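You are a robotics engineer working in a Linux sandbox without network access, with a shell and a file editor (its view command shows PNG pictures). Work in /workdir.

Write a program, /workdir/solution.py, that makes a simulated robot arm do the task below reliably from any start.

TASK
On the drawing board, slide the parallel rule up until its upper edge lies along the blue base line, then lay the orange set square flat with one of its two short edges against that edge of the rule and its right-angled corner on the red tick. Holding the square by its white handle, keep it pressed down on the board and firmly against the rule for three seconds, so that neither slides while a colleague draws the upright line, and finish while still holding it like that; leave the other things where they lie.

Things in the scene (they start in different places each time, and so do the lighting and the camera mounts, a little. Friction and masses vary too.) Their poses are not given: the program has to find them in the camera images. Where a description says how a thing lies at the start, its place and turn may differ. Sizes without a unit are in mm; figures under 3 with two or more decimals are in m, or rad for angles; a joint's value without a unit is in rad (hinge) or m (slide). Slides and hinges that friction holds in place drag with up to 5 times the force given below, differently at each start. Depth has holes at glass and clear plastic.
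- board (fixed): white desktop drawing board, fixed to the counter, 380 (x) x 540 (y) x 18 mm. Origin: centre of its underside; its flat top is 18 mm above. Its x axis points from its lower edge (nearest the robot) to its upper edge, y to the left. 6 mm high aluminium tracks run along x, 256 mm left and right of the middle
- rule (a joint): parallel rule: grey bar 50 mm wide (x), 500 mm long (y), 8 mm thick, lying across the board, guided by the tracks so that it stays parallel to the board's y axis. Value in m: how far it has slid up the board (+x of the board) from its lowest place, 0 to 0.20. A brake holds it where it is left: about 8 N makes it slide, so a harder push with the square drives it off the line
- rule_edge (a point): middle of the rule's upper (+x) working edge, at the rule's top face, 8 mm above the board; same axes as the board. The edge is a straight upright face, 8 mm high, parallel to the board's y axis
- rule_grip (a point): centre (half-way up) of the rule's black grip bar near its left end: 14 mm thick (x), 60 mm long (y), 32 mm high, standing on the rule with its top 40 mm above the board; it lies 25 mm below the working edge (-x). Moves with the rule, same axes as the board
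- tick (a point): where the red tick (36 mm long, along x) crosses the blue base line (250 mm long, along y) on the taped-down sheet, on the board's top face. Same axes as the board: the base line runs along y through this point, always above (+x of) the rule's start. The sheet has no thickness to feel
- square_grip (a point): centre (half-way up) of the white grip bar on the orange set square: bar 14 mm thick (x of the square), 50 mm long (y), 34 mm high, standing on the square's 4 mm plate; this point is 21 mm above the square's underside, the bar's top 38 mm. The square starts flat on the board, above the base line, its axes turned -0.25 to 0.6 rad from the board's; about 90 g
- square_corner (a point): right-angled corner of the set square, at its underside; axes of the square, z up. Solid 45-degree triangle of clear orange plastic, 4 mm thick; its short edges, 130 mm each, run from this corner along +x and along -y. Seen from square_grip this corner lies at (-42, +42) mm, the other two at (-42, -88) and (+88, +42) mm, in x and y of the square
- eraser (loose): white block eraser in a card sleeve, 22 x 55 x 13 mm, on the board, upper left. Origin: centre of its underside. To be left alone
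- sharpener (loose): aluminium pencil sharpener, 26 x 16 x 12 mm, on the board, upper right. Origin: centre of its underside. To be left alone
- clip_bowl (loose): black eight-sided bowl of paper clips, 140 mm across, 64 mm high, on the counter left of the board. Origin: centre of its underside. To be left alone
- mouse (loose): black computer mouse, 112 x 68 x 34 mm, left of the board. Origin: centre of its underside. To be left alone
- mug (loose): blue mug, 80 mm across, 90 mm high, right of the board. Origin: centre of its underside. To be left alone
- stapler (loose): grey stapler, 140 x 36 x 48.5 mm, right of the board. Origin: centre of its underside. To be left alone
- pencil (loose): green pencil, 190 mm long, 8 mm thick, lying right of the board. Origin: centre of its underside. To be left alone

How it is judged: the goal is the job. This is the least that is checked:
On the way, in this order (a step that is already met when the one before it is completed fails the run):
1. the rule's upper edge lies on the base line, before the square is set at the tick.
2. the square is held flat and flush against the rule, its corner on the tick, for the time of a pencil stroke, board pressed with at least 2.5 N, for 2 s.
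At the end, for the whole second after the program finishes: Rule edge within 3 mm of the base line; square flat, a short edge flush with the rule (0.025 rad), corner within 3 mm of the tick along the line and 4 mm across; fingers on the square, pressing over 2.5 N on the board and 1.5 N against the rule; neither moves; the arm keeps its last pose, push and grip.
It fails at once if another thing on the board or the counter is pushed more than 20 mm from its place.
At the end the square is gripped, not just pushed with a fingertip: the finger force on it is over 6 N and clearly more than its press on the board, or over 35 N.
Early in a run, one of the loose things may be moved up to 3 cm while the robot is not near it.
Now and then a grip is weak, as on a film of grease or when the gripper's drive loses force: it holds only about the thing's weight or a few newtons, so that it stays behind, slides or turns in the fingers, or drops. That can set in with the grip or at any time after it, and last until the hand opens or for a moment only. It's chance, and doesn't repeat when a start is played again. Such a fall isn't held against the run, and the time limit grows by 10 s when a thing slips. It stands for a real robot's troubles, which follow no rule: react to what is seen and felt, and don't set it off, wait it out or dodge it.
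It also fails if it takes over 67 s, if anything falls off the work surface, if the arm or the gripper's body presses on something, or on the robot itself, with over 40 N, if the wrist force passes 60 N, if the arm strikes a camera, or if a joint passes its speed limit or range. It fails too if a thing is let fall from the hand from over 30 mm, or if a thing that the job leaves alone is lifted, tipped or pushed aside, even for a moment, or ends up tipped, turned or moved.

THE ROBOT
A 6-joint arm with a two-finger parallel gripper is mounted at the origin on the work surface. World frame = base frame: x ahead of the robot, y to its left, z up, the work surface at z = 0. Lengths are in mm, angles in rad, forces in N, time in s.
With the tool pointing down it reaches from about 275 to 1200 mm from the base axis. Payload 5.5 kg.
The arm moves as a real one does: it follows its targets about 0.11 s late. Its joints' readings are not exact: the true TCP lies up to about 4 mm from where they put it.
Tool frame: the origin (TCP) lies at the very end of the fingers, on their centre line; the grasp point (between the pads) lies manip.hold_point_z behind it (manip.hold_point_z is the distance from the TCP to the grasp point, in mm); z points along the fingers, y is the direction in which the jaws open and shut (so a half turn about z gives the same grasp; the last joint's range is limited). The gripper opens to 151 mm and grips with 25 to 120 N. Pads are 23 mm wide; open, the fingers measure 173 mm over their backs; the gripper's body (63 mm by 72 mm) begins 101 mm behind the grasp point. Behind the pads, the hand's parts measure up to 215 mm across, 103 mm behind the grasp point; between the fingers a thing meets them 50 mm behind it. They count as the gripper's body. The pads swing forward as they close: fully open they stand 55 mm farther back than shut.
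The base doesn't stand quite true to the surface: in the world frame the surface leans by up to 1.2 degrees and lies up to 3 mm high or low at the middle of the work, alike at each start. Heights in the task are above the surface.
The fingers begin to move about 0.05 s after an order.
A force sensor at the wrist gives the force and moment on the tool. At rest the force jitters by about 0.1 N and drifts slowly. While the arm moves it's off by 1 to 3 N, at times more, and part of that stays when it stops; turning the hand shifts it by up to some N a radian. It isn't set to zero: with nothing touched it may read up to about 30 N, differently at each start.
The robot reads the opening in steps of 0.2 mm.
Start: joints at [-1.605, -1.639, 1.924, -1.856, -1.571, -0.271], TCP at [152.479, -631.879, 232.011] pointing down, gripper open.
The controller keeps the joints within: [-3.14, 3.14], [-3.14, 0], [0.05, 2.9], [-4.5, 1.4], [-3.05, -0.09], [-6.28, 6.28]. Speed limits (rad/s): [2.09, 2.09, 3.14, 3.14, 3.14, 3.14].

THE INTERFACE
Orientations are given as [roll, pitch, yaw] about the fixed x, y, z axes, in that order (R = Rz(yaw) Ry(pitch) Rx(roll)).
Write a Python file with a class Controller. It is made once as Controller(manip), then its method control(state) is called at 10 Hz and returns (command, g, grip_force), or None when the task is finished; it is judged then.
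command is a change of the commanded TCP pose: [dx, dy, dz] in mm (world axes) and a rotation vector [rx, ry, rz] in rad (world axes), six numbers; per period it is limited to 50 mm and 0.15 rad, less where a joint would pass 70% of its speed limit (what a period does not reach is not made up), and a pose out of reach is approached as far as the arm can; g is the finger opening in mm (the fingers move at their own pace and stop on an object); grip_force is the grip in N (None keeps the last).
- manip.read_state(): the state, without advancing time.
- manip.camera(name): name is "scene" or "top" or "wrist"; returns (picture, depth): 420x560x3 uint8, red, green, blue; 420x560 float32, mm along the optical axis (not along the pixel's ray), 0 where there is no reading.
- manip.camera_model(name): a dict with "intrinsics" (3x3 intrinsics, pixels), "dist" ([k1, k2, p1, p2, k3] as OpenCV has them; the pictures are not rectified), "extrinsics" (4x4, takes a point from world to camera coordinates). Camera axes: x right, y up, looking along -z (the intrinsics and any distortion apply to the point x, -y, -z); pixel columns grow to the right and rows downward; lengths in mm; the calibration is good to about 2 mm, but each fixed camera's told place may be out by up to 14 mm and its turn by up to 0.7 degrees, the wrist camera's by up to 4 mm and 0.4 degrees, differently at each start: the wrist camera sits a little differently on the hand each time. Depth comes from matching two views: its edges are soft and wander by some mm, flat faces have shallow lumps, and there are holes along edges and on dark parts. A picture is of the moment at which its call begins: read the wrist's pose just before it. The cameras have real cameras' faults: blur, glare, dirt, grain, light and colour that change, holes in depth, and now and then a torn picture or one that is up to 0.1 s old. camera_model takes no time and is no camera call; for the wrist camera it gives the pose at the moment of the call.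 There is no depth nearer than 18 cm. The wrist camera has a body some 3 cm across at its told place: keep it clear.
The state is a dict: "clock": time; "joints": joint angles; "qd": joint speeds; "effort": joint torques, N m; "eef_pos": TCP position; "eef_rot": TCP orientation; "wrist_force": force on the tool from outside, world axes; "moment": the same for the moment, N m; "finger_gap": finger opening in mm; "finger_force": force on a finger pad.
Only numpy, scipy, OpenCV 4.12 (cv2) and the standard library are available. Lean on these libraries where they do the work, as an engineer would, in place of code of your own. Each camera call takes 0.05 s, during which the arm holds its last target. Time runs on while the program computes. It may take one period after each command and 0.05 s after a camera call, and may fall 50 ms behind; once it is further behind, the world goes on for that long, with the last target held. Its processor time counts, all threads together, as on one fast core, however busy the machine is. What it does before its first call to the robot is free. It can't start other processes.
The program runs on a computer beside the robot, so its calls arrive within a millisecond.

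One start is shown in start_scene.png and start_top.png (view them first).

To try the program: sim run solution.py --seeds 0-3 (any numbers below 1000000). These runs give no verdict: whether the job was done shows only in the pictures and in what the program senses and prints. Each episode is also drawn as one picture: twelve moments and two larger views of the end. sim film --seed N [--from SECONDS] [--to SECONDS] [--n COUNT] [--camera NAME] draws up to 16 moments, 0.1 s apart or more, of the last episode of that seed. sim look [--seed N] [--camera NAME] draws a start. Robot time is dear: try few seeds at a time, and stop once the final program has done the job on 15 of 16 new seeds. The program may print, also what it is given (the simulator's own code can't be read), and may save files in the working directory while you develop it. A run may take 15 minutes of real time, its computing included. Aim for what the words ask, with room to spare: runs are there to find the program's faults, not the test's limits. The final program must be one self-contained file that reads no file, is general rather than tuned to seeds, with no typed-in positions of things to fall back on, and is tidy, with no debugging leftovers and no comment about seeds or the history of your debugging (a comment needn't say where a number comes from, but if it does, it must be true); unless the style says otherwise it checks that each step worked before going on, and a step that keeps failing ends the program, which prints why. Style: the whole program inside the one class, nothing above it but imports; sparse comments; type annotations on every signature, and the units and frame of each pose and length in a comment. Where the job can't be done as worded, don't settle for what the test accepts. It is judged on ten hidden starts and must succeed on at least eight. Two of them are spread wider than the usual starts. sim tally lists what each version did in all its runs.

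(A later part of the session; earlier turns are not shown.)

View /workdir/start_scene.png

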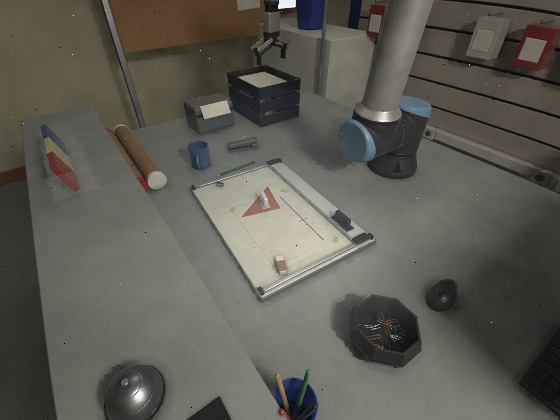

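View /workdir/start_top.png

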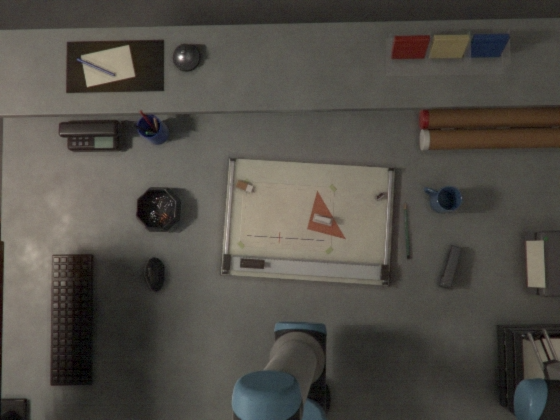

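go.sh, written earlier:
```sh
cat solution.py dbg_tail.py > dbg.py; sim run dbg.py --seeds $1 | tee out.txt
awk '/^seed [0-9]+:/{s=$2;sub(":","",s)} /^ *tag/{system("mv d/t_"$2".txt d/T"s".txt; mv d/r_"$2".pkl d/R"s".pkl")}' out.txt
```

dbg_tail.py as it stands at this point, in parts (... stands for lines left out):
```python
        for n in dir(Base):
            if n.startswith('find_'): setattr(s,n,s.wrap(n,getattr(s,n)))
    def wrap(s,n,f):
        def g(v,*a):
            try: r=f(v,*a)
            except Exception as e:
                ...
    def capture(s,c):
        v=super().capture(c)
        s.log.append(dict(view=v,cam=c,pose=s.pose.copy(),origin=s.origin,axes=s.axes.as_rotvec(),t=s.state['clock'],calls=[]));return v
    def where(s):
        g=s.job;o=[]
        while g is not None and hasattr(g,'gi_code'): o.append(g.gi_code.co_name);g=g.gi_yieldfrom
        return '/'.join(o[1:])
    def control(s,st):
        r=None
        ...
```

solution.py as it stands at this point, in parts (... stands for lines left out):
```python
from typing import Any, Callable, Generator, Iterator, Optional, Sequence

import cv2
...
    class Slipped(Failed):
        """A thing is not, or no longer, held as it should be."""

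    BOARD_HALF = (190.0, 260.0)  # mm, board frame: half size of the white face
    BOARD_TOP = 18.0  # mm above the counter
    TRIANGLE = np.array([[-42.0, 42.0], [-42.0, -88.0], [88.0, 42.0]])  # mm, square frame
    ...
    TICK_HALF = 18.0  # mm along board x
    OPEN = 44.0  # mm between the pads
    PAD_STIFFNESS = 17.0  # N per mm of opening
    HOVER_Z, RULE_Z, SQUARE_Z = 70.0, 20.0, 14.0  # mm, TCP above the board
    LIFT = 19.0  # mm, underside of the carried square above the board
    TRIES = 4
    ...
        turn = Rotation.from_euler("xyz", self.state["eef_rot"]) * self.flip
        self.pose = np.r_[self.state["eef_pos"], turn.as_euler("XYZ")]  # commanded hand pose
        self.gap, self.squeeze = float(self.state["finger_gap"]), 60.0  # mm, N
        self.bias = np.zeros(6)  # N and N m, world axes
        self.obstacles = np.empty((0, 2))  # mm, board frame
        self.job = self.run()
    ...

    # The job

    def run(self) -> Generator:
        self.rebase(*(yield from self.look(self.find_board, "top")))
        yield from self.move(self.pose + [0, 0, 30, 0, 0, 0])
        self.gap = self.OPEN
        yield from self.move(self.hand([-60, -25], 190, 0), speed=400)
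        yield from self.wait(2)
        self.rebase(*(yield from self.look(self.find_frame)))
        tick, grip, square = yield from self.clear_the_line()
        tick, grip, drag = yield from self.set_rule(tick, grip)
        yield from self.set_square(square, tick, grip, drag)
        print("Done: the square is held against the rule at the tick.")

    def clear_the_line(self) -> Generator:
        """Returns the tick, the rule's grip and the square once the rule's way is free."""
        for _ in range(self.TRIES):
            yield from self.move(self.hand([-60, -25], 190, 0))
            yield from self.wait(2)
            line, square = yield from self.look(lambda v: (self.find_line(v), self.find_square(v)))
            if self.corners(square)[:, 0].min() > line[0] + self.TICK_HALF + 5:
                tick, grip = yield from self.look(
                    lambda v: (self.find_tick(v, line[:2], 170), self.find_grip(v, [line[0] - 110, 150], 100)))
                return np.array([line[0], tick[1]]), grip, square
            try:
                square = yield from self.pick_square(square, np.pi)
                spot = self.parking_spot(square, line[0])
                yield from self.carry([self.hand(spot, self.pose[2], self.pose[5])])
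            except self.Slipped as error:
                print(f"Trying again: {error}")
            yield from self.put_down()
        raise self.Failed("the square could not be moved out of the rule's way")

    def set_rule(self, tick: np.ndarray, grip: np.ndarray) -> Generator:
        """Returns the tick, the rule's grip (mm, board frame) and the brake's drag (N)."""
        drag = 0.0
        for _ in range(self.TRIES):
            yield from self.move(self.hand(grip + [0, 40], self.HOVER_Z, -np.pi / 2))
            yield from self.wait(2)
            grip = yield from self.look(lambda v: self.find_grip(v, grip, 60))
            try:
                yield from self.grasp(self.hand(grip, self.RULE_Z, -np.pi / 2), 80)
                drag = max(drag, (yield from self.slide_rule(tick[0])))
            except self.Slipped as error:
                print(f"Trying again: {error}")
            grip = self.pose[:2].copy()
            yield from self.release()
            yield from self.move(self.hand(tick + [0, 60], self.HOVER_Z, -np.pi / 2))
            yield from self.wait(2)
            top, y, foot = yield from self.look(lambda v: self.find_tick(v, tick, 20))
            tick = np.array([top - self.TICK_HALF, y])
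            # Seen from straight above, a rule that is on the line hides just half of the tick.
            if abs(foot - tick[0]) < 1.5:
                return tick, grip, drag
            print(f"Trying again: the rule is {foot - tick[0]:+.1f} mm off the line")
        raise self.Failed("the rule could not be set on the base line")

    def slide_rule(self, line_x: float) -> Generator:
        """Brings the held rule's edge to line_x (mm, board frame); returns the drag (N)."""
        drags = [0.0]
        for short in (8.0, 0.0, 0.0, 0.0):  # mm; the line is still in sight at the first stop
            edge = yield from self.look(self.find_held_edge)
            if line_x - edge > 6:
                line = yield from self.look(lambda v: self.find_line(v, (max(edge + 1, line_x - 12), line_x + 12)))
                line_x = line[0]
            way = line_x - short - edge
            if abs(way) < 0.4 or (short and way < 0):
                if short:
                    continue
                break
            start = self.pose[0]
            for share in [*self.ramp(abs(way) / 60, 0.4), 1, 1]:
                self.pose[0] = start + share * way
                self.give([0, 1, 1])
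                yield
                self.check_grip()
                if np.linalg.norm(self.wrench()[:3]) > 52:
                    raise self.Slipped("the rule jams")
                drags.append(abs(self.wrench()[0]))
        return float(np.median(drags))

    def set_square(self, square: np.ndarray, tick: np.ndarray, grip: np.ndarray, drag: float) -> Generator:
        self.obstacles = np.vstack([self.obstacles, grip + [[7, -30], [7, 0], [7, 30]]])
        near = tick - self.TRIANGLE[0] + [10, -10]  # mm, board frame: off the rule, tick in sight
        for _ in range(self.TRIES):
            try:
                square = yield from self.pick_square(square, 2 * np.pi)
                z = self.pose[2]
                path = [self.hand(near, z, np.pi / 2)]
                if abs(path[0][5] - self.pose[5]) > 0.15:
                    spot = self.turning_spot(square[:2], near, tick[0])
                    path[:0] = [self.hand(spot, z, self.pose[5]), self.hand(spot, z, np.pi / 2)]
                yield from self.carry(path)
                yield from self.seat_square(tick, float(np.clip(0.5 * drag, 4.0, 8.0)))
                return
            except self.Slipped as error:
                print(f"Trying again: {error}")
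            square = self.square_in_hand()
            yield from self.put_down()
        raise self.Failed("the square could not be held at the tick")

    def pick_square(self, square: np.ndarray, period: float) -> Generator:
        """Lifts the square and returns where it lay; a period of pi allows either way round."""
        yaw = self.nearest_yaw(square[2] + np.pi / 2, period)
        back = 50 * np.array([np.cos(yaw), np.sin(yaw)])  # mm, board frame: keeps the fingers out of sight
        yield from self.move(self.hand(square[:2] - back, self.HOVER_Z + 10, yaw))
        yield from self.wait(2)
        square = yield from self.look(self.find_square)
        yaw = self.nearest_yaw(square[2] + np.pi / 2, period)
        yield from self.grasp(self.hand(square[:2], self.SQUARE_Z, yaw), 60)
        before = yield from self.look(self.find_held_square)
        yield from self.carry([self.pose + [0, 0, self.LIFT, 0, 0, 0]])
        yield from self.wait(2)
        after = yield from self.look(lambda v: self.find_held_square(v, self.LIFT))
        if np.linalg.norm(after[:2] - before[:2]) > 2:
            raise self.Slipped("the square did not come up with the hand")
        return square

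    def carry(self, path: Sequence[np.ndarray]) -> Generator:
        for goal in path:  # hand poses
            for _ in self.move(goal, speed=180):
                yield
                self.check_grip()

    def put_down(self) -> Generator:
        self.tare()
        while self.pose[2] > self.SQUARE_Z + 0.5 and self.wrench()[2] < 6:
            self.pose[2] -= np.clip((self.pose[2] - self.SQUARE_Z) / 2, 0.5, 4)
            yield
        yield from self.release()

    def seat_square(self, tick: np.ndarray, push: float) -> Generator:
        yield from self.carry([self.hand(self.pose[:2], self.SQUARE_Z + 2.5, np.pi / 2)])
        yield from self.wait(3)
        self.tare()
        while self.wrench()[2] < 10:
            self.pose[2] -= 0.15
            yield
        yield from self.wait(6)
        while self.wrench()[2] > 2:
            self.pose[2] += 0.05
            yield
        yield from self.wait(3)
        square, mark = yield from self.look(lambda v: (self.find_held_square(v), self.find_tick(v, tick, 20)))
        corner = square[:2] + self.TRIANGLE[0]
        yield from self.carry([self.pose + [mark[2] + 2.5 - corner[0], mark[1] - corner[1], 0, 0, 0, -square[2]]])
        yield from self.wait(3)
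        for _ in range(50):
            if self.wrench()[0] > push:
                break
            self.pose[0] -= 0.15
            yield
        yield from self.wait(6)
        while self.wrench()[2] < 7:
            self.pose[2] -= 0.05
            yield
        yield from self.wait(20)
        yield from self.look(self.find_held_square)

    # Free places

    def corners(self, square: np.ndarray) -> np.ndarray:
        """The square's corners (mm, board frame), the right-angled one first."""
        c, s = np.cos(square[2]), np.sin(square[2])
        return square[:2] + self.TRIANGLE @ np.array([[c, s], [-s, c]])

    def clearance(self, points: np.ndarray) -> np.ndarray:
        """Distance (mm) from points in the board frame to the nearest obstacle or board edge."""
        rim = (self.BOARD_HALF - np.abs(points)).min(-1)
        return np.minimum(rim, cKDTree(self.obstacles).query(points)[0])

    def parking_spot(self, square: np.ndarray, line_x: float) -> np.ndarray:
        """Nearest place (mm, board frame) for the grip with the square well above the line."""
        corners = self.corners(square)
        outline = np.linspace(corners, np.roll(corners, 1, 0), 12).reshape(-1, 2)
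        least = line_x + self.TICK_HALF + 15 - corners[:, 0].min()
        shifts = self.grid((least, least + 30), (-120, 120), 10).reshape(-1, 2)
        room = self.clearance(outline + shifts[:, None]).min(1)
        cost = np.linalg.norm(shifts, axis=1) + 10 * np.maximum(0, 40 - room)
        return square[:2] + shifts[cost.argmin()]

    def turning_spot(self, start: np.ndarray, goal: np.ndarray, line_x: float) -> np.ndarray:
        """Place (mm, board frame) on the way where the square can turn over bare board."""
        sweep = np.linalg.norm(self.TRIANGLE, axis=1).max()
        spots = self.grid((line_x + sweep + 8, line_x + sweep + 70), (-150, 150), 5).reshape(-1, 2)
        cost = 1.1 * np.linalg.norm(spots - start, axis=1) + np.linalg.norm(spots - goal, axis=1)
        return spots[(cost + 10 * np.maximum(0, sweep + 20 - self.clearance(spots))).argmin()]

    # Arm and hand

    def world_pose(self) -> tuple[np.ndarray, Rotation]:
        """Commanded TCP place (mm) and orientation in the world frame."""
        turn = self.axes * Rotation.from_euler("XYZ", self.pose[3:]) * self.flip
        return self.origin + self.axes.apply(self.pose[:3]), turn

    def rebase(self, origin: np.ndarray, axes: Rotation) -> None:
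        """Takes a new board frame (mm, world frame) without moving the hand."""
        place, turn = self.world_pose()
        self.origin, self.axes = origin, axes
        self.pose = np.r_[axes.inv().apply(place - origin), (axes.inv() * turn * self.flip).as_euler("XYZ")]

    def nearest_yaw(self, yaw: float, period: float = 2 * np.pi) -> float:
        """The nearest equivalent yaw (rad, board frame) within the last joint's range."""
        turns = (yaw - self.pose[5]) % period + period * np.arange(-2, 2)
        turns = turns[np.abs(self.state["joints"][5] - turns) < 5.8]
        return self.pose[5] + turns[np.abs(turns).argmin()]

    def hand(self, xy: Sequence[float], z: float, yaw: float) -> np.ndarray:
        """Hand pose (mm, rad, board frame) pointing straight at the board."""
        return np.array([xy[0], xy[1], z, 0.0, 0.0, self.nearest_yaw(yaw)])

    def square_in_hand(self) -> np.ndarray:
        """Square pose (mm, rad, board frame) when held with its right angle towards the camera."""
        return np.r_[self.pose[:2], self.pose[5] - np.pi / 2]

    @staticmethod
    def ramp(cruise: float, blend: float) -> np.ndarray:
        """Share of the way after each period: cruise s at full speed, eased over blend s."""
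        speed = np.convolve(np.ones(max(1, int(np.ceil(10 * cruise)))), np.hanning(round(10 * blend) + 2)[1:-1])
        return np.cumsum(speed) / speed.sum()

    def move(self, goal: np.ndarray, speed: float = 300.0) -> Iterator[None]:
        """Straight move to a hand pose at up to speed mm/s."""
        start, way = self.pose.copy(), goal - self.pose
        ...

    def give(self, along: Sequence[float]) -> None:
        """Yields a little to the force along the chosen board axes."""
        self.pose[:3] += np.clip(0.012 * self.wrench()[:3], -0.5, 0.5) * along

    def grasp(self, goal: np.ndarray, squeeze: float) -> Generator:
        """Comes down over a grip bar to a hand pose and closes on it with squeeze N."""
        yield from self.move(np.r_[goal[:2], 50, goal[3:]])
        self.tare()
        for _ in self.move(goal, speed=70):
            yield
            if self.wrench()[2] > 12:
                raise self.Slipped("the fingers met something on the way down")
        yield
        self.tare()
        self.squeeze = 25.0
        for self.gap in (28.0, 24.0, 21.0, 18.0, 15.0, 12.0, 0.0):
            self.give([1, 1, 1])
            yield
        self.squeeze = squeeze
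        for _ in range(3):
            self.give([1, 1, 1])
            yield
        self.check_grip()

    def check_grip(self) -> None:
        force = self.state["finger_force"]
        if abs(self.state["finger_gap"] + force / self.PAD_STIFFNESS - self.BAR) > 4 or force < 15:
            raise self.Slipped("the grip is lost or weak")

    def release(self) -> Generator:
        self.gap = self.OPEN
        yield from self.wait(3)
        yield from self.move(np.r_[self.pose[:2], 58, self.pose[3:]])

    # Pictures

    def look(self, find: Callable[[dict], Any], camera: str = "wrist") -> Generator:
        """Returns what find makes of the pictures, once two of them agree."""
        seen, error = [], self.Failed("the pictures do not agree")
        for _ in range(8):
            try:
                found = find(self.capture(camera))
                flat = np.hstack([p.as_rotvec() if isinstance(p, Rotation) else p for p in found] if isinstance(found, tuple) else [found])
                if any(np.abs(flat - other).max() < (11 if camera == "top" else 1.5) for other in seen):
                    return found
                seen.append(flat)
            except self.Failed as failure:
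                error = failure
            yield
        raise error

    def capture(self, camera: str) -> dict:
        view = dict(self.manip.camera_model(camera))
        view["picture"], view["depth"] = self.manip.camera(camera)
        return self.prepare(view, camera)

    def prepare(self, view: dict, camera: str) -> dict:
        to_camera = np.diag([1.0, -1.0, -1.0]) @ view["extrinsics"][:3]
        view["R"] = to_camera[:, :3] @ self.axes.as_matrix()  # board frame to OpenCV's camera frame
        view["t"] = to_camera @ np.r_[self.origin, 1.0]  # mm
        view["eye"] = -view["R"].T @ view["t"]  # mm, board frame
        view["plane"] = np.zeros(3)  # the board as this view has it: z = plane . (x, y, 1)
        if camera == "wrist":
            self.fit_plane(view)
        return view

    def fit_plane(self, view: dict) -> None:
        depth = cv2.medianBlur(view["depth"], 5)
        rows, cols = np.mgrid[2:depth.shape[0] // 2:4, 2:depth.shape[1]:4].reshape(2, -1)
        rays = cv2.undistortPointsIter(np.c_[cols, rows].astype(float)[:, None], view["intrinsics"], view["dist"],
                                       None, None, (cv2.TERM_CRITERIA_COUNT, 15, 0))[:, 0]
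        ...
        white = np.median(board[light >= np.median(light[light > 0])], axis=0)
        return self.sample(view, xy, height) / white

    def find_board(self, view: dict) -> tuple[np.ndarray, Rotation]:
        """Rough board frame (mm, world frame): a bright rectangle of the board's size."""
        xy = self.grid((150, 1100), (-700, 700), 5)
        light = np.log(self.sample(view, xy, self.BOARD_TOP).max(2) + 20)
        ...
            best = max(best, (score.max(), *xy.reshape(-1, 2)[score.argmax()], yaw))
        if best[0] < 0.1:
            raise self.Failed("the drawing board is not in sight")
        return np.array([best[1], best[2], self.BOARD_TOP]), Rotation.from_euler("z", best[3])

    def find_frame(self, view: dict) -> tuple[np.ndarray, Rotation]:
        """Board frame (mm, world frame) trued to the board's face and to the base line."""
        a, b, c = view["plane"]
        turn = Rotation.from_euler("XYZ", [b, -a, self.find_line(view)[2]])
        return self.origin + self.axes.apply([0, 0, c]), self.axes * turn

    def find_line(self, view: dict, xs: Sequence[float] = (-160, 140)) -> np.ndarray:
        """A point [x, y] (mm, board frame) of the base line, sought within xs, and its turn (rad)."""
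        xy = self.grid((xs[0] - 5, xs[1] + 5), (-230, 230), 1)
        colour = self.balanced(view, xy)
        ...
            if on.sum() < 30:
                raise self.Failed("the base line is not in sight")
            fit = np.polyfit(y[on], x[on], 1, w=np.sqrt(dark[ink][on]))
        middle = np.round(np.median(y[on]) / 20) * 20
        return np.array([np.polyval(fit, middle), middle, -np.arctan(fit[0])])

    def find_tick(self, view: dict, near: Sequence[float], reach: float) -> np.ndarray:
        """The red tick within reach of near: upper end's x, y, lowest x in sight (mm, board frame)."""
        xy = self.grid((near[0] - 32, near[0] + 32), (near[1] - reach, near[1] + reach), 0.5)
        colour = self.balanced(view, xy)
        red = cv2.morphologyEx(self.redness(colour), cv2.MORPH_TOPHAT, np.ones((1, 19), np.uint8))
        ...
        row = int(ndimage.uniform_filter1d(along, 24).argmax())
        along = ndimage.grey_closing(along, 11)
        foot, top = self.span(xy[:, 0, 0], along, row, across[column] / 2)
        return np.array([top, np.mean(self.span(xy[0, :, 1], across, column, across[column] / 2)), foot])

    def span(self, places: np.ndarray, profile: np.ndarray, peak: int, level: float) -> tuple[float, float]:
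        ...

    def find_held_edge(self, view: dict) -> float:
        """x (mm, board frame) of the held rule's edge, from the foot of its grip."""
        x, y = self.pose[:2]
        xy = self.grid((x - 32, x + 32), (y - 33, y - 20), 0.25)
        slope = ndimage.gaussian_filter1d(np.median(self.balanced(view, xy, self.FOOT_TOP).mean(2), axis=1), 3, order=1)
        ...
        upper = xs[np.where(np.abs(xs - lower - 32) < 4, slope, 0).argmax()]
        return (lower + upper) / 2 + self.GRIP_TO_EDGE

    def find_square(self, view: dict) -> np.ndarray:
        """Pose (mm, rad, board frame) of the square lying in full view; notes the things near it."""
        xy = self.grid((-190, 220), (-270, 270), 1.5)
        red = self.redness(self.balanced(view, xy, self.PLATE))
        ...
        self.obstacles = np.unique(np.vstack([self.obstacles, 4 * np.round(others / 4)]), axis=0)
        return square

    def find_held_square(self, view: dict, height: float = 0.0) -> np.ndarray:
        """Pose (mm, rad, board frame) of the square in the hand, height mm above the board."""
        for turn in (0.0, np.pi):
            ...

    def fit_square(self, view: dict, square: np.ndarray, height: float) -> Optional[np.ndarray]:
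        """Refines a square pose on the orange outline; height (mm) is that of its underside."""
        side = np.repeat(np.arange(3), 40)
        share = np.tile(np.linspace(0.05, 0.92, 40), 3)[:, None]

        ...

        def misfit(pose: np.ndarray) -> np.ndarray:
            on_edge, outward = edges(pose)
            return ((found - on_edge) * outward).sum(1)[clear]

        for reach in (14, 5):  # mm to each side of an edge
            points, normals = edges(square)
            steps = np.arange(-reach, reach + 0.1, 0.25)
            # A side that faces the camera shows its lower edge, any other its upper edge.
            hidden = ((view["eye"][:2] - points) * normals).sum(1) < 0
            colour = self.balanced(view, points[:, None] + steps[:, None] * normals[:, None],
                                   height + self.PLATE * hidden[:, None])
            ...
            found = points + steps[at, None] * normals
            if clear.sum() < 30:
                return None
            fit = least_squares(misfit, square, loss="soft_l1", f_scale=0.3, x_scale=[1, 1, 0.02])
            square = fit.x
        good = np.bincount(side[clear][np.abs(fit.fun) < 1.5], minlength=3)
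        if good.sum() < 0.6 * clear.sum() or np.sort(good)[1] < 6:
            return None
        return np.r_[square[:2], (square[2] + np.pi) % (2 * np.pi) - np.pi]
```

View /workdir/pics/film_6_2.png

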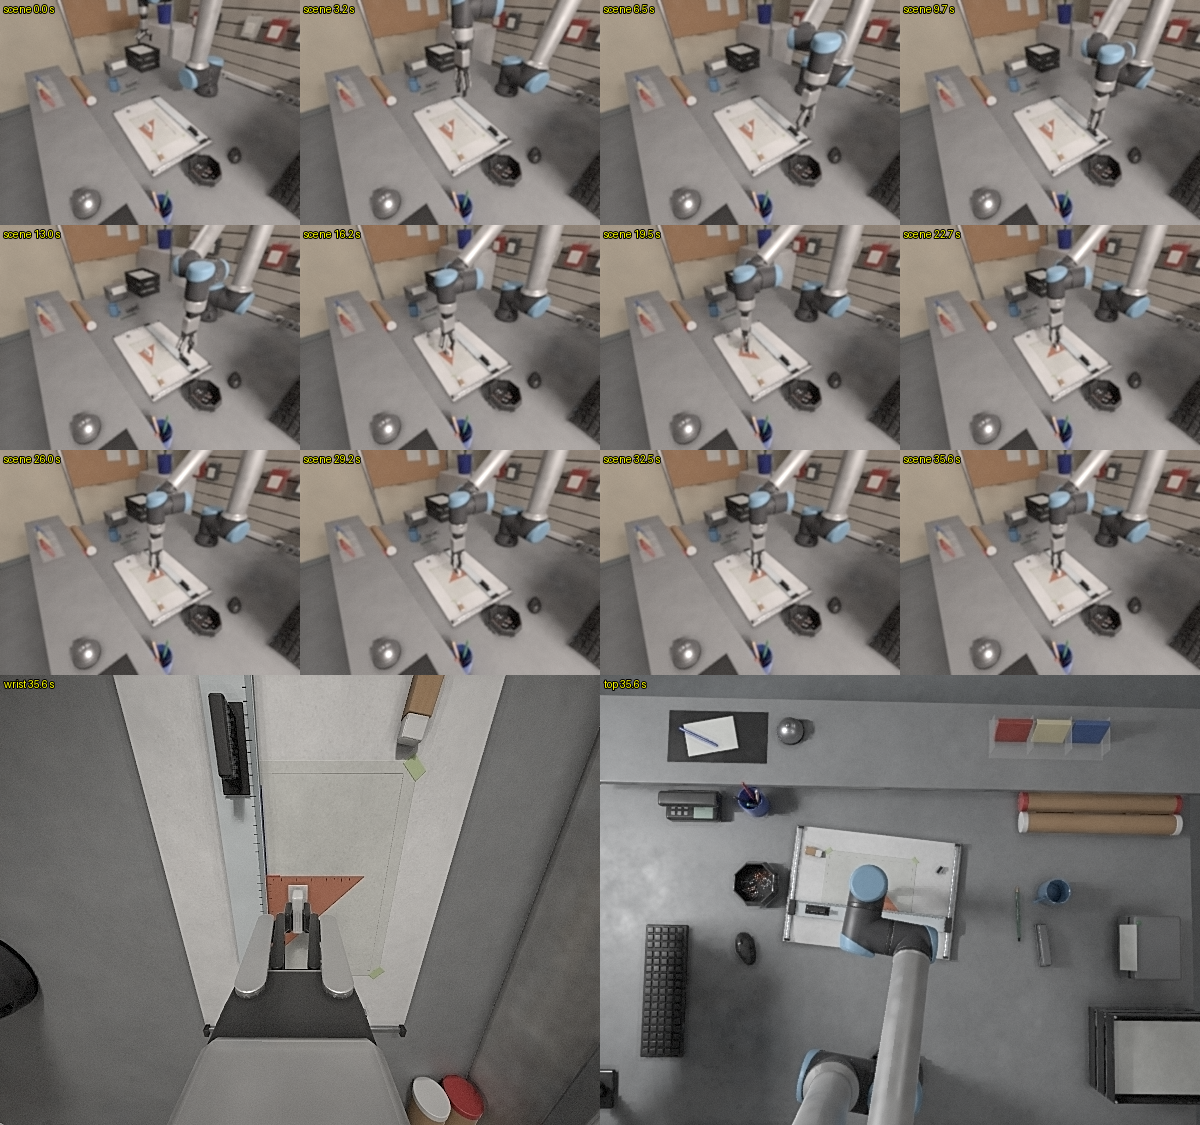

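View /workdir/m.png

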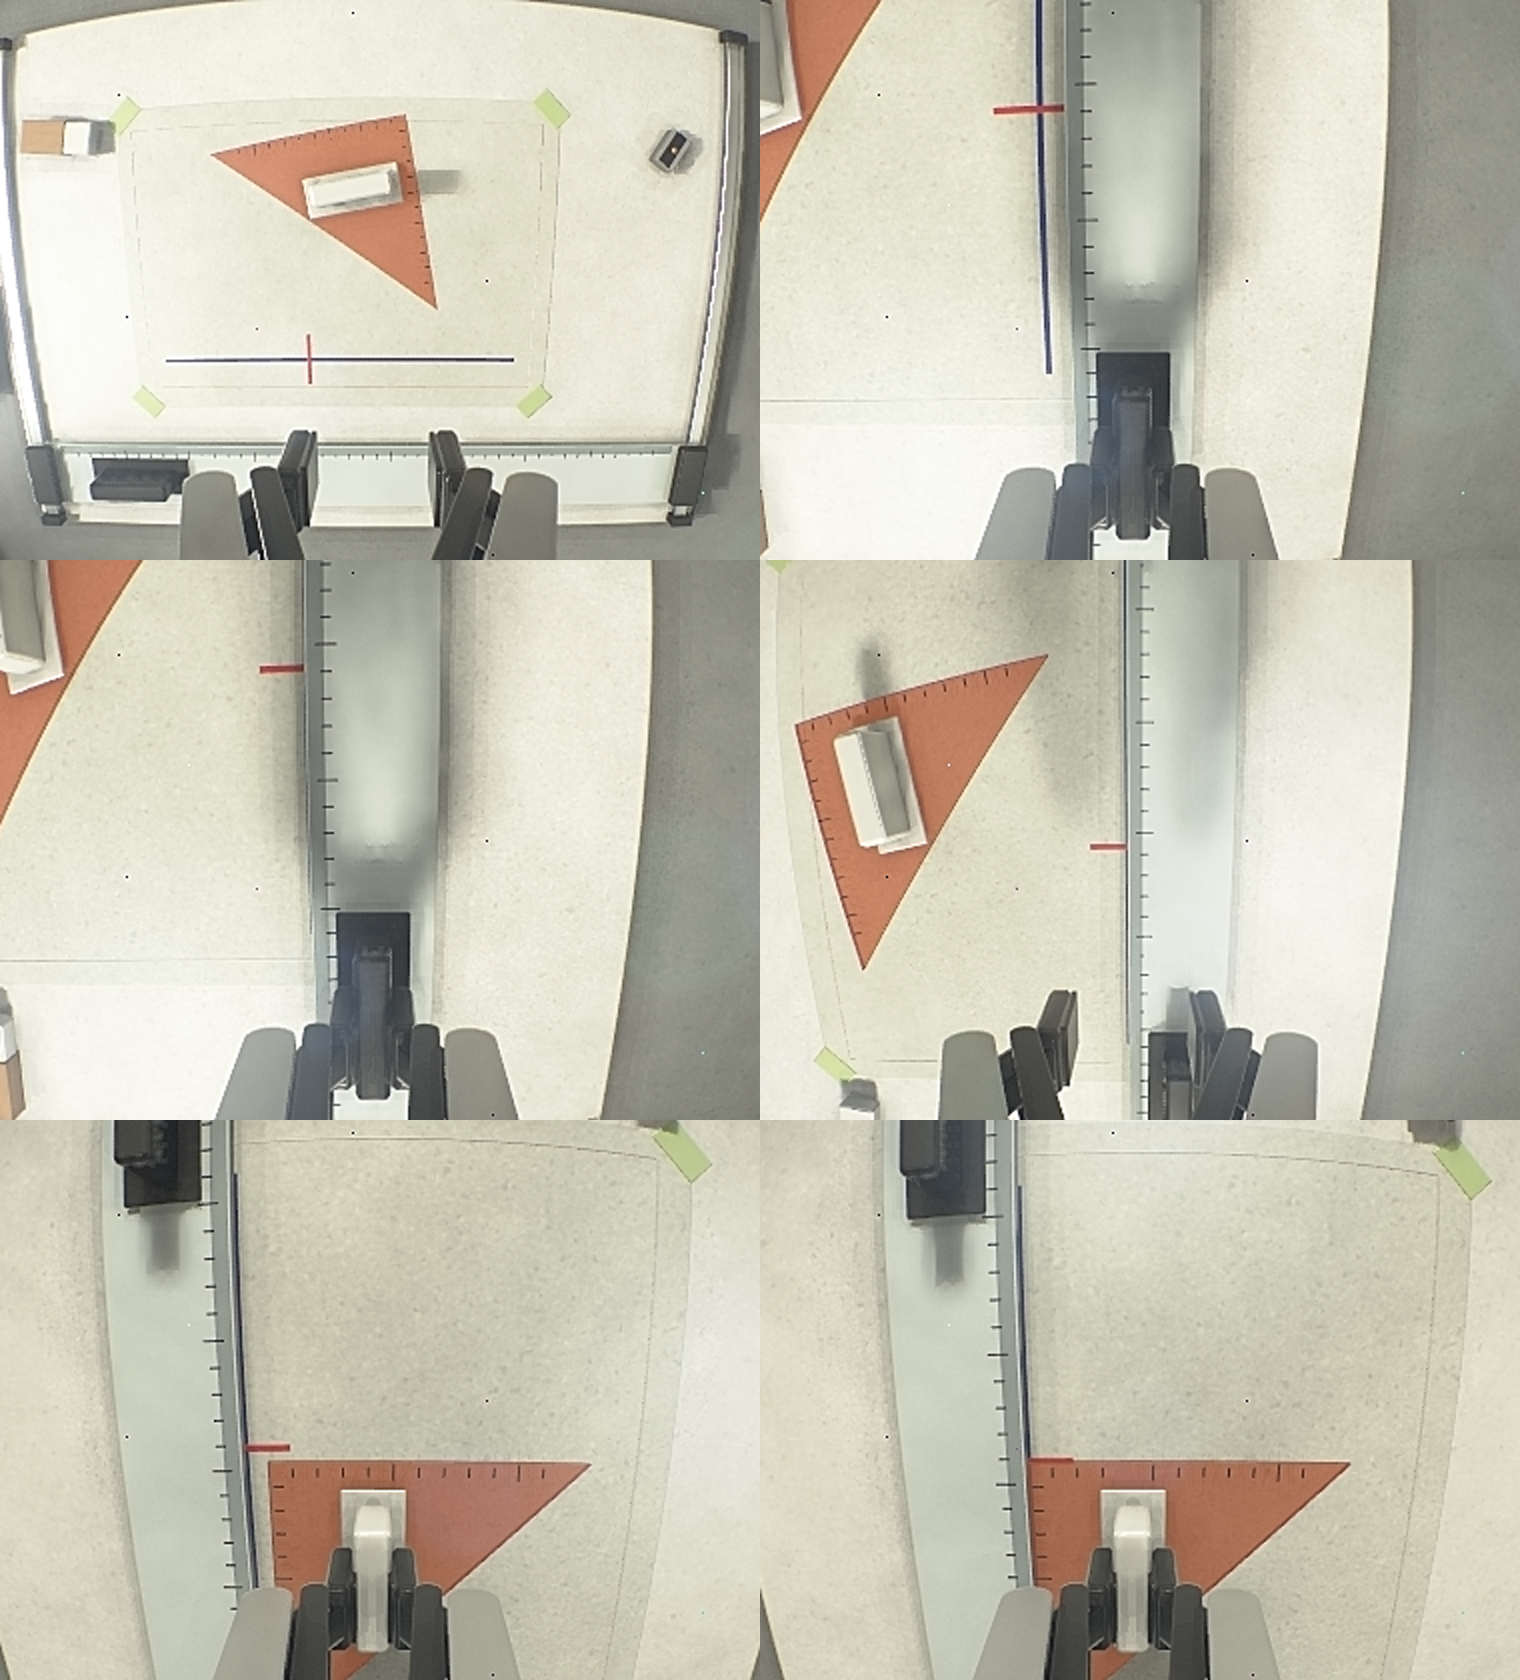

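```bash
cd /workdir; python3 - <<'E'
s=open('solution.py').read()
def between(a,b,new):
    global s
    i=s.index(a);j=s.index(b,i);s=s[:i]+new+s[j:]
def rep(a,b):
    global s
    assert a in s,a
    s=s.replace(a,b)
rep('''    BOARD_HALF =''','''    class RuleMoved(Failed):
        """The rule has been driven off the base line."""

    BOARD_HALF =''')
rep('''    TRIES = 4
''','''    SURVEY = (-70.0, -40.0, 220.0)  # mm, board frame: TCP place with the whole board in sight
    FLEX = np.array([[0.149, 0.088], [0.088, 0.084]])  # mm/N: how the arm gives in board x and z
    PRESS = 11.0  # N on the board
    TRIES = 4
''')
between('    def run(self)','    # Free places','''    def run(self) -> Generator:
        self.rebase((yield from self.look(self.find_board, "top")))
        yield from self.move(self.pose + [0, 0, 30, 0, 0, 0])
        self.gap = self.OPEN
        self.rebase((yield from self.look_from(self.hand(*self.SURVEY, 0), self.find_frame)))
        for _ in range(2):
            tick, grip, square = yield from self.clear_the_line()
            tick, grip, drag = yield from self.set_rule(tick, grip)
            try:
                yield from self.set_square(square, tick, grip, float(np.clip(0.5 * drag, 4.0, 7.0)))
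                print("Done: the square is held against the rule at the tick.")
                return
            except self.RuleMoved as error:
                print(f"Trying again: {error}")
            yield from self.release()
        raise self.Failed("the rule does not stay on the base line")

    def clear_the_line(self) -> Generator:
        """Frees the rule's way; returns tick, rule grip and square pose (mm, rad, board frame)."""
        for _ in range(self.TRIES):
            line, square = yield from self.look_from(
                self.hand(*self.SURVEY, 0), lambda v: (self.find_line(v), self.find_square(v)))
            if self.corners(square)[:, 0].min() > line[0] + self.TICK_HALF + 3:
                mark, grip = yield from self.look_from(self.pose, lambda v: (
                    self.find_tick(v, [line[0], 0], 190), self.find_grip(v, [line[0] - 120, 160], 130)))
                return np.array([line[0], mark[1]]), grip, square
            try:
                square, held = yield from self.pick_square(square, np.pi)
                yield from self.carry([np.r_[self.parking_spot(square, line[0]), self.pose[2:]]], held)
                yield from self.touch_down(20)
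                yield from self.release()
            except self.Slipped as error:
                yield from self.recover(error)
        raise self.Failed("the square could not be moved out of the rule's way")

    def set_rule(self, tick: np.ndarray, grip: np.ndarray) -> Generator:
        """Returns the tick, the rule's grip (mm, board frame) and the brake's drag (N)."""
        drags: list[float] = []
        for _ in range(self.TRIES):
            above = self.hand(*(grip + [0, 40]), self.HOVER_Z, -np.pi / 2)
            grip = yield from self.look_from(above, lambda v: self.find_grip(v, grip, 65))
            try:
                yield from self.grasp(self.hand(*grip, self.RULE_Z, -np.pi / 2), 70)
                yield from self.slide_rule(tick[0], drags)
            except self.Slipped as error:
                print(f"Letting go of the rule: {error}")
            grip = self.tcp()[:2]
            yield from self.release()
            # Seen from straight above, a rule that is on the line hides just half of the tick.
            above = self.hand(*(tick + [0, 60]), self.HOVER_Z, -np.pi / 2)
            mark = yield from self.look_from(above, lambda v: self.find_tick(v, tick, 20))
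            tick = mark[:2]
            if abs(mark[2] - tick[0]) < 1.5:
                return tick, grip, float(np.median(drags or [0.0]))
            print("Trying again: the rule is not on the line")
        raise self.Failed("the rule could not be set on the base line")

    def slide_rule(self, line_x: float, drags: list[float]) -> Generator:
        """Brings the held rule's edge to line_x (mm, board frame), noting its drag (N)."""
        sense = 0.0
        for _ in range(5):
            edge = yield from self.look(self.find_held_edge)
            if line_x - edge > 6:
                with suppress(self.Failed):
                    band = (max(edge + 2, line_x - 12), line_x + 12)
                    line_x = (yield from self.look(lambda v: self.find_line(v, band)))[0]
            way = line_x - edge
            if abs(way) < (0.4 if np.sign(way) == sense else 0.9):
                return
            # A long stroke stops short, with the line still in sight.
            goal = self.tcp()[0] + (way - 9 if way > 18 else way)
            if np.sign(way) != sense:
                sense = np.sign(way)
                yield from self.take_up_drag(sense)
            way = goal - self.tcp()[0]
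            if way * sense > 0:
                for step in np.diff(np.r_[0, self.ramp(abs(way) / 50, 0.4), 1, 1]) * way:
                    yield from self.nudge_rule(step, 0.0)
                    drags.append(abs(self.force()[0]))

    def take_up_drag(self, sense: float) -> Generator:
        """Loads the arm the way it flexes until the rule slides, so that it does not bear down."""
        start = self.tcp()[0]
        for _ in range(50):
            if sense * (self.tcp()[0] - start) > 0.7:
                for _ in range(2):
                    yield from self.nudge_rule(0.0, 0.0)
                return
            yield from self.nudge_rule(*(3.0 * sense * self.FLEX[0]))
        raise self.Slipped("the rule does not move")

    def nudge_rule(self, dx: float, dz: float) -> Generator:
        self.pose[[0, 2]] += dx, dz  # mm, board frame
        self.give([0, 1, 1])
        yield
        self.check_grip()
        if np.linalg.norm(self.force()) > 52:
            raise self.Slipped("the rule jams")

    def set_square(self, square: np.ndarray, tick: np.ndarray, grip: np.ndarray, push: float) -> Generator:
        """Takes the square to the tick (mm, board frame) and holds it with push N on the rule."""
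        self.obstacles = np.vstack([self.obstacles, grip + [[7, -30], [7, 0], [7, 30]]])
        near = tick - self.TRIANGLE[0] + [14, -16]  # mm, board frame: off the rule, tick in sight
        for _ in range(self.TRIES):
            try:
                square, held = yield from self.pick_square(square, 2 * np.pi)
                path = [self.hand(*near, self.pose[2], np.pi / 2)]
                if abs(path[0][5] - self.pose[5]) > 0.1:
                    spot = self.turning_spot(square[:2], near, tick[0])
                    path[:0] = [np.r_[spot, self.pose[2:]], np.r_[spot, path[0][2:]]]
                yield from self.carry(path, held)
                floor = yield from self.touch_down(20)
                mark = yield from self.line_up(tick, floor)
                yield from self.meet_rule(push)
                yield from self.hold(mark, floor, push)
                return
            except self.Slipped as error:
                square = self.square_in_hand()
                yield from self.recover(error)
        raise self.Failed("the square could not be held at the tick")

    def pick_square(self, square: np.ndarray, period: float) -> Generator:
        """Lifts the square; returns where it lay and how it is held. Period pi: either way round."""
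        yaw = self.nearest_yaw(square[2] + np.pi / 2, period)
        back = 55 * np.array([np.cos(yaw), np.sin(yaw)])  # mm, board frame: fingers out of the way
        square = yield from self.look_from(self.hand(*(square[:2] - back), self.HOVER_Z + 15, yaw), self.find_square)
        yaw = self.nearest_yaw(square[2] + np.pi / 2, period)
        yield from self.grasp(self.hand(*square[:2], self.SQUARE_Z, yaw), 60)
        held = yield from self.look(lambda v: self.find_hold(v, 0.0))
        yield from self.carry([self.pose + [0, 0, self.LIFT, 0, 0, 0]], held)
        return square, held

    def carry(self, path: Sequence[np.ndarray], held: np.ndarray) -> Generator:
        """Takes the lifted square through hand poses and checks that it is still held as before."""
        for goal in path:
            for _ in self.move(goal, speed=180):
                yield
                self.check_grip()
        yield from self.wait(2)
        if np.abs((yield from self.look(lambda v: self.find_hold(v, self.LIFT))) - held).max() > 3:
            raise self.Slipped("the square has slid in the fingers")

    def touch_down(self, speed: float) -> Generator:
        """Lowers the square at up to speed mm/s; returns the TCP's z (mm, board frame) at contact."""
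        yield from self.tare()
        while self.force()[2] < 4:
            if self.pose[2] < self.SQUARE_Z - 3:
                raise self.Slipped("the fingers slide down the handle")
            self.pose[2] -= np.clip((self.pose[2] - self.SQUARE_Z - 1) / 4, 0.2, speed / 10)
            yield
        self.pose[2] = self.tcp()[2]
        return self.pose[2]

    def recover(self, error: Exception) -> Generator:
        """Sets the square down gently if it is still between the fingers, and lets go."""
        print(f"Gripping again: {error}")
        yield from self.wait(2)
        if 5 < self.state["finger_gap"] < self.BAR + 6 and self.pose[2] > self.SQUARE_Z + 2:
            with suppress(self.Slipped):
                yield from self.touch_down(8)
        yield from self.release()

    def line_up(self, tick: np.ndarray, floor: float) -> Generator:
        """Puts the corner just short of the tick; returns the tick (mm, board frame) as now seen."""
        self.pose[2] = floor + 1.2
        yield from self.wait(2)
        square, mark = yield from self.look(lambda v: (self.find_held_square(v, 1.2), self.find_tick(v, tick, 22)))
        shift = mark[[2, 1]] + [1.5, 0] - self.TRIANGLE[0] - square[:2]
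        yield from self.move(self.pose + [*shift, 0, 0, 0, -square[2]], speed=50)
        yield from self.wait(3)
        yield from self.tare()
        self.pose[2] = floor + 0.3
        return mark[:2]

    def meet_rule(self, push: float) -> Generator:
        """Comes up to the rule before pressing down, so that friction does not take the push (N)."""
        for _ in range(40):
            force = self.force()
            if force[0] > push - 1.2:
                return
            self.pose[[0, 2]] += -0.15, 0.02 * max(0.0, force[2] - 1)
            yield
            self.check_grip()
        raise self.Slipped("the rule is not felt")

    def hold(self, tick: np.ndarray, floor: float, push: float) -> Generator:
        """Presses the square down and against the rule until all has been steady for over 3 s."""
        since, checked = self.state["clock"], False
        for _ in range(120):
            error = self.force()[[0, 2]] - [push, self.PRESS]
            if abs(error[0]) > 0.3 * push or abs(error[1]) > 2.5:
                since, checked = self.state["clock"], False
            steady = self.state["clock"] - since
            if steady > (3.3 if checked else 1.0):
                self.check_seat((yield from self.look(self.find_held_square)), tick)
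                if checked and self.force()[0] > 0.6 * push and self.force()[2] > 0.6 * self.PRESS:
                    self.check_grip()
                    return
                checked = True
                continue
            # The press is built up slowly, lest its share in x drive the rule away.
            limit = np.array([0.035, 0.065])  # mm per period in board x and z
            step = 0.2 * self.FLEX[0] * error[0] + np.clip(0.2 * self.FLEX[1] * error[1], -limit, limit)
            self.pose[[0, 2]] += step * (0.3 if checked else 1.0)
            yield
            self.check_grip()
            if self.tcp()[2] < floor - 1.5:
                raise self.Slipped("the fingers slide down the handle")
        raise self.Slipped("the press does not settle")

    def check_seat(self, square: np.ndarray, tick: np.ndarray) -> None:
        across, along = self.corners(square)[0] - tick  # mm, board frame
        if abs(along) > 1.8 or abs(square[2]) > 0.015:
            raise self.Slipped("the square is not true to the tick")
        if abs(across) > 2.4:
            raise self.RuleMoved("the rule is off the base line")

''')
between('    def rebase(','    def nearest_yaw','''    def rebase(self, frame: np.ndarray) -> None:
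        """Takes a new board frame (origin in mm, rotation vector; world frame); the hand stays put."""
        place, turn = self.world_pose()
        self.origin, self.axes = frame[:3], Rotation.from_rotvec(frame[3:])
        to_board = self.axes.inv()
        self.pose = np.r_[to_board.apply(place - self.origin), (to_board * turn * self.flip).as_euler("XYZ")]

    def tcp(self) -> np.ndarray:
        """Measured TCP place (mm, board frame)."""
        return self.axes.inv().apply(self.state["eef_pos"] - self.origin)

''')
rep('def hand(self, xy: Sequence[float], z','def hand(self, x: float, y: float, z')
rep('[xy[0], xy[1], z, 0.0','[x, y, z, 0.0')
rep('np.r_[self.pose[:2], self.pose[5] - np.pi / 2]','np.r_[self.tcp()[:2], self.pose[5] - np.pi / 2]')
rep('speed: float = 300.0','speed: float = 350.0')
between('    def tare(','    def give','''    def tare(self) -> Generator:
        readings = []
        for _ in range(3):
            yield
            readings.append(self.state["wrist_force"])
        self.bias = np.mean(readings, axis=0)

    def force(self) -> np.ndarray:
        """Force on the tool since the last tare (N, board axes)."""
        return self.axes.inv().apply(self.state["wrist_force"] - self.bias)

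''')
rep('np.zeros(6)  # N and N m, world axes','np.zeros(3)  # N, world axes')
rep('self.wrench()[:3], -0.5','self.force(), -0.5')
between('    def grasp(','    def check_grip','''    def grasp(self, goal: np.ndarray, squeeze: float) -> Generator:
        """Comes down over a grip bar to a hand pose and closes on it with squeeze N."""
        yield from self.move(np.r_[goal[:2], self.CLEAR_Z, goal[3:]])
        self.bias = self.state["wrist_force"]
        for _ in self.move(goal, speed=70):
            yield
            if self.force()[2] > 12:
                raise self.Slipped("the fingers met something on the way down")
        self.gap, self.squeeze = 27.0, 25.0
        yield from self.tare()
        for gap in (23.0, 20.0, 17.0, 14.0, 11.0, 0.0):  # mm
            self.gap = gap
            self.give([1, 1, 1])
            yield
        self.squeeze = squeeze
        for _ in range(3):
            self.give([1, 1, 1])
            yield
        self.check_grip()

''')
rep('HOVER_Z, RULE_Z, SQUARE_Z = 70.0,','HOVER_Z, CLEAR_Z, RULE_Z, SQUARE_Z = 70.0, 54.0,')
between('    def release(','    def capture','''    def release(self) -> Generator:
        """Takes the load off the arm, opens and rises clear of the grip bars."""
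        yield from self.move(np.r_[self.tcp(), self.pose[3:]])
        self.gap = self.OPEN
        yield from self.wait(3)
        yield from self.move(np.r_[self.pose[:2], self.HOVER_Z, self.pose[3:]], speed=200)

    # Pictures

    def look_from(self, pose: np.ndarray, find: Callable[[dict], Any]) -> Generator:
        """Looks from a hand pose or, failing that, from beside and above it."""
        error = None
        for dy, dz in ((0, 0), (-25, 30), (25, 70)):  # mm, board frame
            goal = pose + [0, dy, dz, 0, 0, 0]
            if not np.allclose(goal, self.pose):
                yield from self.move(goal)
                yield from self.wait(2)
            try:
                return (yield from self.look(find))
            except self.Failed as failure:
                error = failure
        raise error

    def look(self, find: Callable[[dict], Any], camera: str = "wrist") -> Generator:
        """Returns what find makes of the pictures, once two of them agree."""
        seen, error = [], self.Failed("the pictures do not agree")
        tolerance = 11.0 if camera == "top" else 1.2  # mm
        for _ in range(7):
            try:
                found = find(self.capture(camera))
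                numbers = np.hstack(found if isinstance(found, tuple) else [found])
                if any(np.abs(numbers - other).max() < tolerance for other in seen):
                    return found
                seen.append(numbers)
            except self.Failed as failure:
                error = failure
            yield
        raise error

''')
rep('from typing','from contextlib import suppress\nfrom typing')
rep('''dict) -> tuple[np.ndarray, Rotation]:
        """Rough board frame (mm, world frame): a bright''','''dict) -> np.ndarray:
        """Rough board frame (mm, rotation vector; world frame): a bright''')
rep('return np.array([best[1], best[2], self.BOARD_TOP]), Rotation.from_euler("z", best[3])','return np.array([best[1], best[2], self.BOARD_TOP, 0.0, 0.0, best[3]])')
rep('''dict) -> tuple[np.ndarray, Rotation]:
        """Board frame (mm, world frame) trued to the board's face and to the base line."""''','''dict) -> np.ndarray:
        """Board frame (mm, rotation vector; world frame) trued to its face and the base line."""''')
rep('self.find_line(view)[2]])','self.find_line(view)[1]])')
rep('return self.origin + self.axes.apply([0, 0, c]), self.axes * turn','return np.r_[self.origin + self.axes.apply([0, 0, c]), (self.axes * turn).as_rotvec()]')
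rep('"""A point [x, y] (mm, board frame) of the base line, sought within xs, and its turn (rad)."""','"""The base line\'s x and turn (mm, rad, board frame), sought within xs."""')
between('        middle = np.round(np.median(y[on])','        xy = self.grid((near[0] - 32','''        return np.array([np.polyval(fit, np.median(y[on])), -np.arctan(fit[0])])

    def find_tick(self, view: dict, near: Sequence[float], reach: float) -> np.ndarray:
        """The tick's middle [x, y] and its lowest x in sight (mm, board frame), within reach of near."""
''')
rep('''        return np.array([top, np.mean(self.span(xy[0, :, 1], across, column, across[column] / 2)), foot])''','''        y = np.mean(self.span(xy[0, :, 1], across, column, across[column] / 2))
        return np.array([top - self.TICK_HALF, y, foot])''')
rep('x, y = self.pose[:2]','x, y = self.tcp()[:2]')
between('    def find_held_square','        side = np.repeat','''    def find_held_square(self, view: dict, height: float = 0.0, free: bool = False) -> np.ndarray:
        """Pose (mm, rad, board frame) of the square in the hand, height mm above the board."""
        for turn in (0.0, np.pi):
            guess = self.square_in_hand() + [0, 0, turn]
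            square = self.fit_square(view, np.r_[guess, 0.0] if free else guess, height)
            if square is not None:
                return square
        raise self.Slipped("the square does not sit in the fingers as it should")

    def find_hold(self, view: dict, height: float) -> np.ndarray:
        """Where the square's underside lies from the TCP (mm, board axes turned with the hand)."""
        x, y, _, rise = self.find_held_square(view, height, free=True)
        return Rotation.from_euler("z", -self.pose[5]).apply(
            [x, y, height + rise + view["plane"] @ [x, y, 1]] - self.tcp())

    def fit_square(self, view: dict, square: np.ndarray, height: float) -> Optional[np.ndarray]:
        """Refines a square pose on the orange outline, its underside height mm above the board.

        A fourth number in the pose is a rise (mm) above that height, fitted from the outline's size.
        """
        eye = view["eye"]
''')
rep('''            return ((found - on_edge) * outward).sum(1)[clear]''','''            nearer = (eye[:2] - found) * pose[3:].sum() / (eye[2] - height)
            return ((found + nearer - on_edge) * outward).sum(1)[clear]''')
rep('((view["eye"][:2] - points)','((eye[:2] - points)')
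rep('x_scale=[1, 1, 0.02])','x_scale="jac")')
rep('% (2 * np.pi) - np.pi]','% (2 * np.pi) - np.pi, square[3:]]')
open('solution.py','w').write(s)
s=open('dbg_tail.py').read()
rep('def g(v,*a):','def g(v,*a,**k):');rep('r=f(v,*a)','r=f(v,*a,**k)')
rep('    def where(s):','''    mb=np.zeros(3)
    def tare(s):
        yield from super().tare()
        s.mb=s.state['moment']
    def wrench(s): return np.r_[s.force(),s.axes.inv().apply(s.state['moment']-s.mb)]
    def check_seat(s,q,t):
        w=s.wrench()
        print('seat t=%.1f'%s.state['clock'],s.corners(q)[0]-t,'yaw %.4f'%q[2],'F',w[:3],'cop',np.array([-(w[4]+.39*w[0]),w[3]-.39*w[1]])/w[2]*1000);super().check_seat(q,t)
    def set_rule(s,t,g):
        print('t=%.1f tick'%s.state['clock'],t,'grip',g,'origin',s.origin,s.axes.as_rotvec()*[1000,1000,1])
        r=yield from super().set_rule(t,g)
        m=s.log[-1]['calls'][-1][2];print('rule t=%.1f'%s.state['clock'],*r,'err %.2f'%(m[2]-m[0]));return r
    def where(s):''')
rep("'/'.join(o[1:])","'/'.join(o[-2:])")
open('dbg_tail.py','w').write(s)
E
cat > tr.sh <<'E'
awk -v a=$2 -v b=$3 '/^[0-9]/{t=$1} t>=a&&t<=b' d/T$1.txt | grep -v 'look_from/\|carry cmd\|grasp/move' | sed 's/set_square\///; s/set_rule\///; s/tilt -\?0.0 -\?0.0 //; s/ plane.*//; s/ yaw [-0-9.]*//'
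E
bash go.sh 0-1,3 || true
```

```text
seed 0: stopped at 21.12 s: the program stopped with an error, or used up its computing time (21.12 s, 0.17 s of it while the program computed)
  peaks (forces smoothed over 0.04 s; joint_speed as a share of its limit): {'wrist_N': 14.6, 'joint_speed': 0.36}
  printed:
    Traceback (most recent call last):
      File "/workdir/dbg.py", line 736, in control
        pickle.dump(s.log,open('d/r_%d.pkl'%s.tag,'wb'))
        ~~~~~~~~~~~^^^^^^^^^^^^^^^^^^^^^^^^^^^^^^^^^^^^^
    OSError: [Errno 27] File too large
      #2 find_line FAIL Failed('the base line is not in sight')
      #2 find_frame FAIL Failed('the base line is not in sight')
      #3 find_line FAIL Failed('the base line is not in sight')
      #3 find_frame FAIL Failed('the base line is not in sight')
      #4 find_line FAIL Failed('the base line is not in sight')
      #4 find_frame FAIL Failed('the base line is not in sight')
      #5 find_line FAIL Failed('the base line is not in sight')
      #5 find_frame FAIL Failed('the base line is not in sight')
      #6 find_line FAIL Failed('the base line is not in sight')
      #6 find_frame FAIL Failed('the base line is not in sight')
      #7 find_line FAIL Failed('the base line is not in sight')
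      #7 find_frame FAIL Failed('the base line is not in sight')
      #8 find_line FAIL Failed('the base line is not in sight')
      #8 find_frame FAIL Failed('the base line is not in sight')
      #21 find_line FAIL Failed('the base line is not in sight')
      #24 find_tick FAIL Failed('the red tick is not in sight')
      #25 find_tick FAIL Failed('the red tick is not in sight')
      #26 find_tick FAIL Failed('the red tick is not in sight')
      #27 find_tick FAIL Failed('the red tick is not in sight')
      #28 find_tick FAIL Failed('the red tick is not in sight')
      #29 find_tick FAIL Failed('the red tick is not in sight')
      #30 find_tick FAIL Failed('the red tick is not in sight')
      #31 find_tick FAIL Failed('the red tick is not in sight')
      #32 find_tick FAIL Failed('the red tick is not in sight')
      #33 find_tick FAIL Failed('the red tick is not in sight')
      #34 find_tick FAIL Failed('the red tick is not in sight')
      #35 find_tick FAIL Failed('the red tick is not in sight')
      #36 find_tick FAIL Failed('the red tick is not in sight')
      #37 find_tick FAIL Failed('the red tick is not in sight')
      #38 find_tick FAIL Failed('the red tick is not in sight')
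      #39 find_tick FAIL Failed('the red tick is not in sight')
      #40 find_tick FAIL Failed('the red tick is not in sight')
      #41 find_tick FAIL Failed('the red tick is not in sight')
      #42 find_tick FAIL Failed('the red tick is not in sight')
      #43 find_tick FAIL Failed('the red tick is not in sight')
      #44 find_tick FAIL Failed('the red tick is not in sight')
    Stopped: the red tick is not in sight
    tag 250998 21.12 run cmd -70.00 -15.00 290.00 tilt 0.0 0.0 yaw 0.000 at -69.99 -15.05 290.04 F -0.9 -0.8 1.0 M -0.04 0.01 -0.02 gap 44.0 ff 0
seed 1: ran (9.9 s, 0.15 s of it while the program computed)
  peaks (forces smoothed over 0.04 s; joint_speed as a share of its limit): {'wrist_N': 2.55, 'joint_speed': 0.37}
  printed:
      #6 find_tick FAIL Failed('the red tick is not in sight')
      #7 find_tick FAIL Failed('the red tick is not in sight')
      #8 find_tick FAIL Failed('the red tick is not in sight')
      #9 find_tick FAIL Failed('the red tick is not in sight')
      #10 find_tick FAIL Failed('the red tick is not in sight')
      #11 find_tick FAIL Failed('the red tick is not in sight')
      #12 find_tick FAIL Failed('the red tick is not in sight')
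      #13 find_tick FAIL Failed('the red tick is not in sight')
      #14 find_tick FAIL Failed('the red tick is not in sight')
      #15 find_tick FAIL Failed('the red tick is not in sight')
      #16 find_tick FAIL Failed('the red tick is not in sight')
      #17 find_tick FAIL Failed('the red tick is not in sight')
      #18 find_tick FAIL Failed('the red tick is not in sight')
      #19 find_tick FAIL Failed('the red tick is not in sight')
      #20 find_tick FAIL Failed('the red tick is not in sight')
      #21 find_tick FAIL Failed('the red tick is not in sight')
      #22 find_tick FAIL Failed('the red tick is not in sight')
      #23 find_tick FAIL Failed('the red tick is not in sight')
      #24 find_tick FAIL Failed('the red tick is not in sight')
      #25 find_tick FAIL Failed('the red tick is not in sight')
      #26 find_tick FAIL Failed('the red tick is not in sight')
    Stopped: the red tick is not in sight
    tag 272440 8.60 run cmd -70.00 -15.00 290.00 tilt 0.0 0.0 yaw 0.000 at -70.00 -15.01 290.00 F 1.1 -1.3 -1.9 M 0.04 0.04 -0.02 gap 44.0 ff 0
seed 3: stopped at 5.10 s: the arm struck a camera (5.1 s, 0.17 s of it while the program computed)
  peaks (forces smoothed over 0.04 s; joint_speed as a share of its limit): {'wrist_N': 2.06, 'joint_speed': 0.36}
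seed 0 drawn, picture: /workdir/pics/film_9_0.png
seed 1 drawn, picture: /workdir/pics/film_9_1.png
seed 3 drawn, picture: /workdir/pics/film_9_3.png
3 run
```

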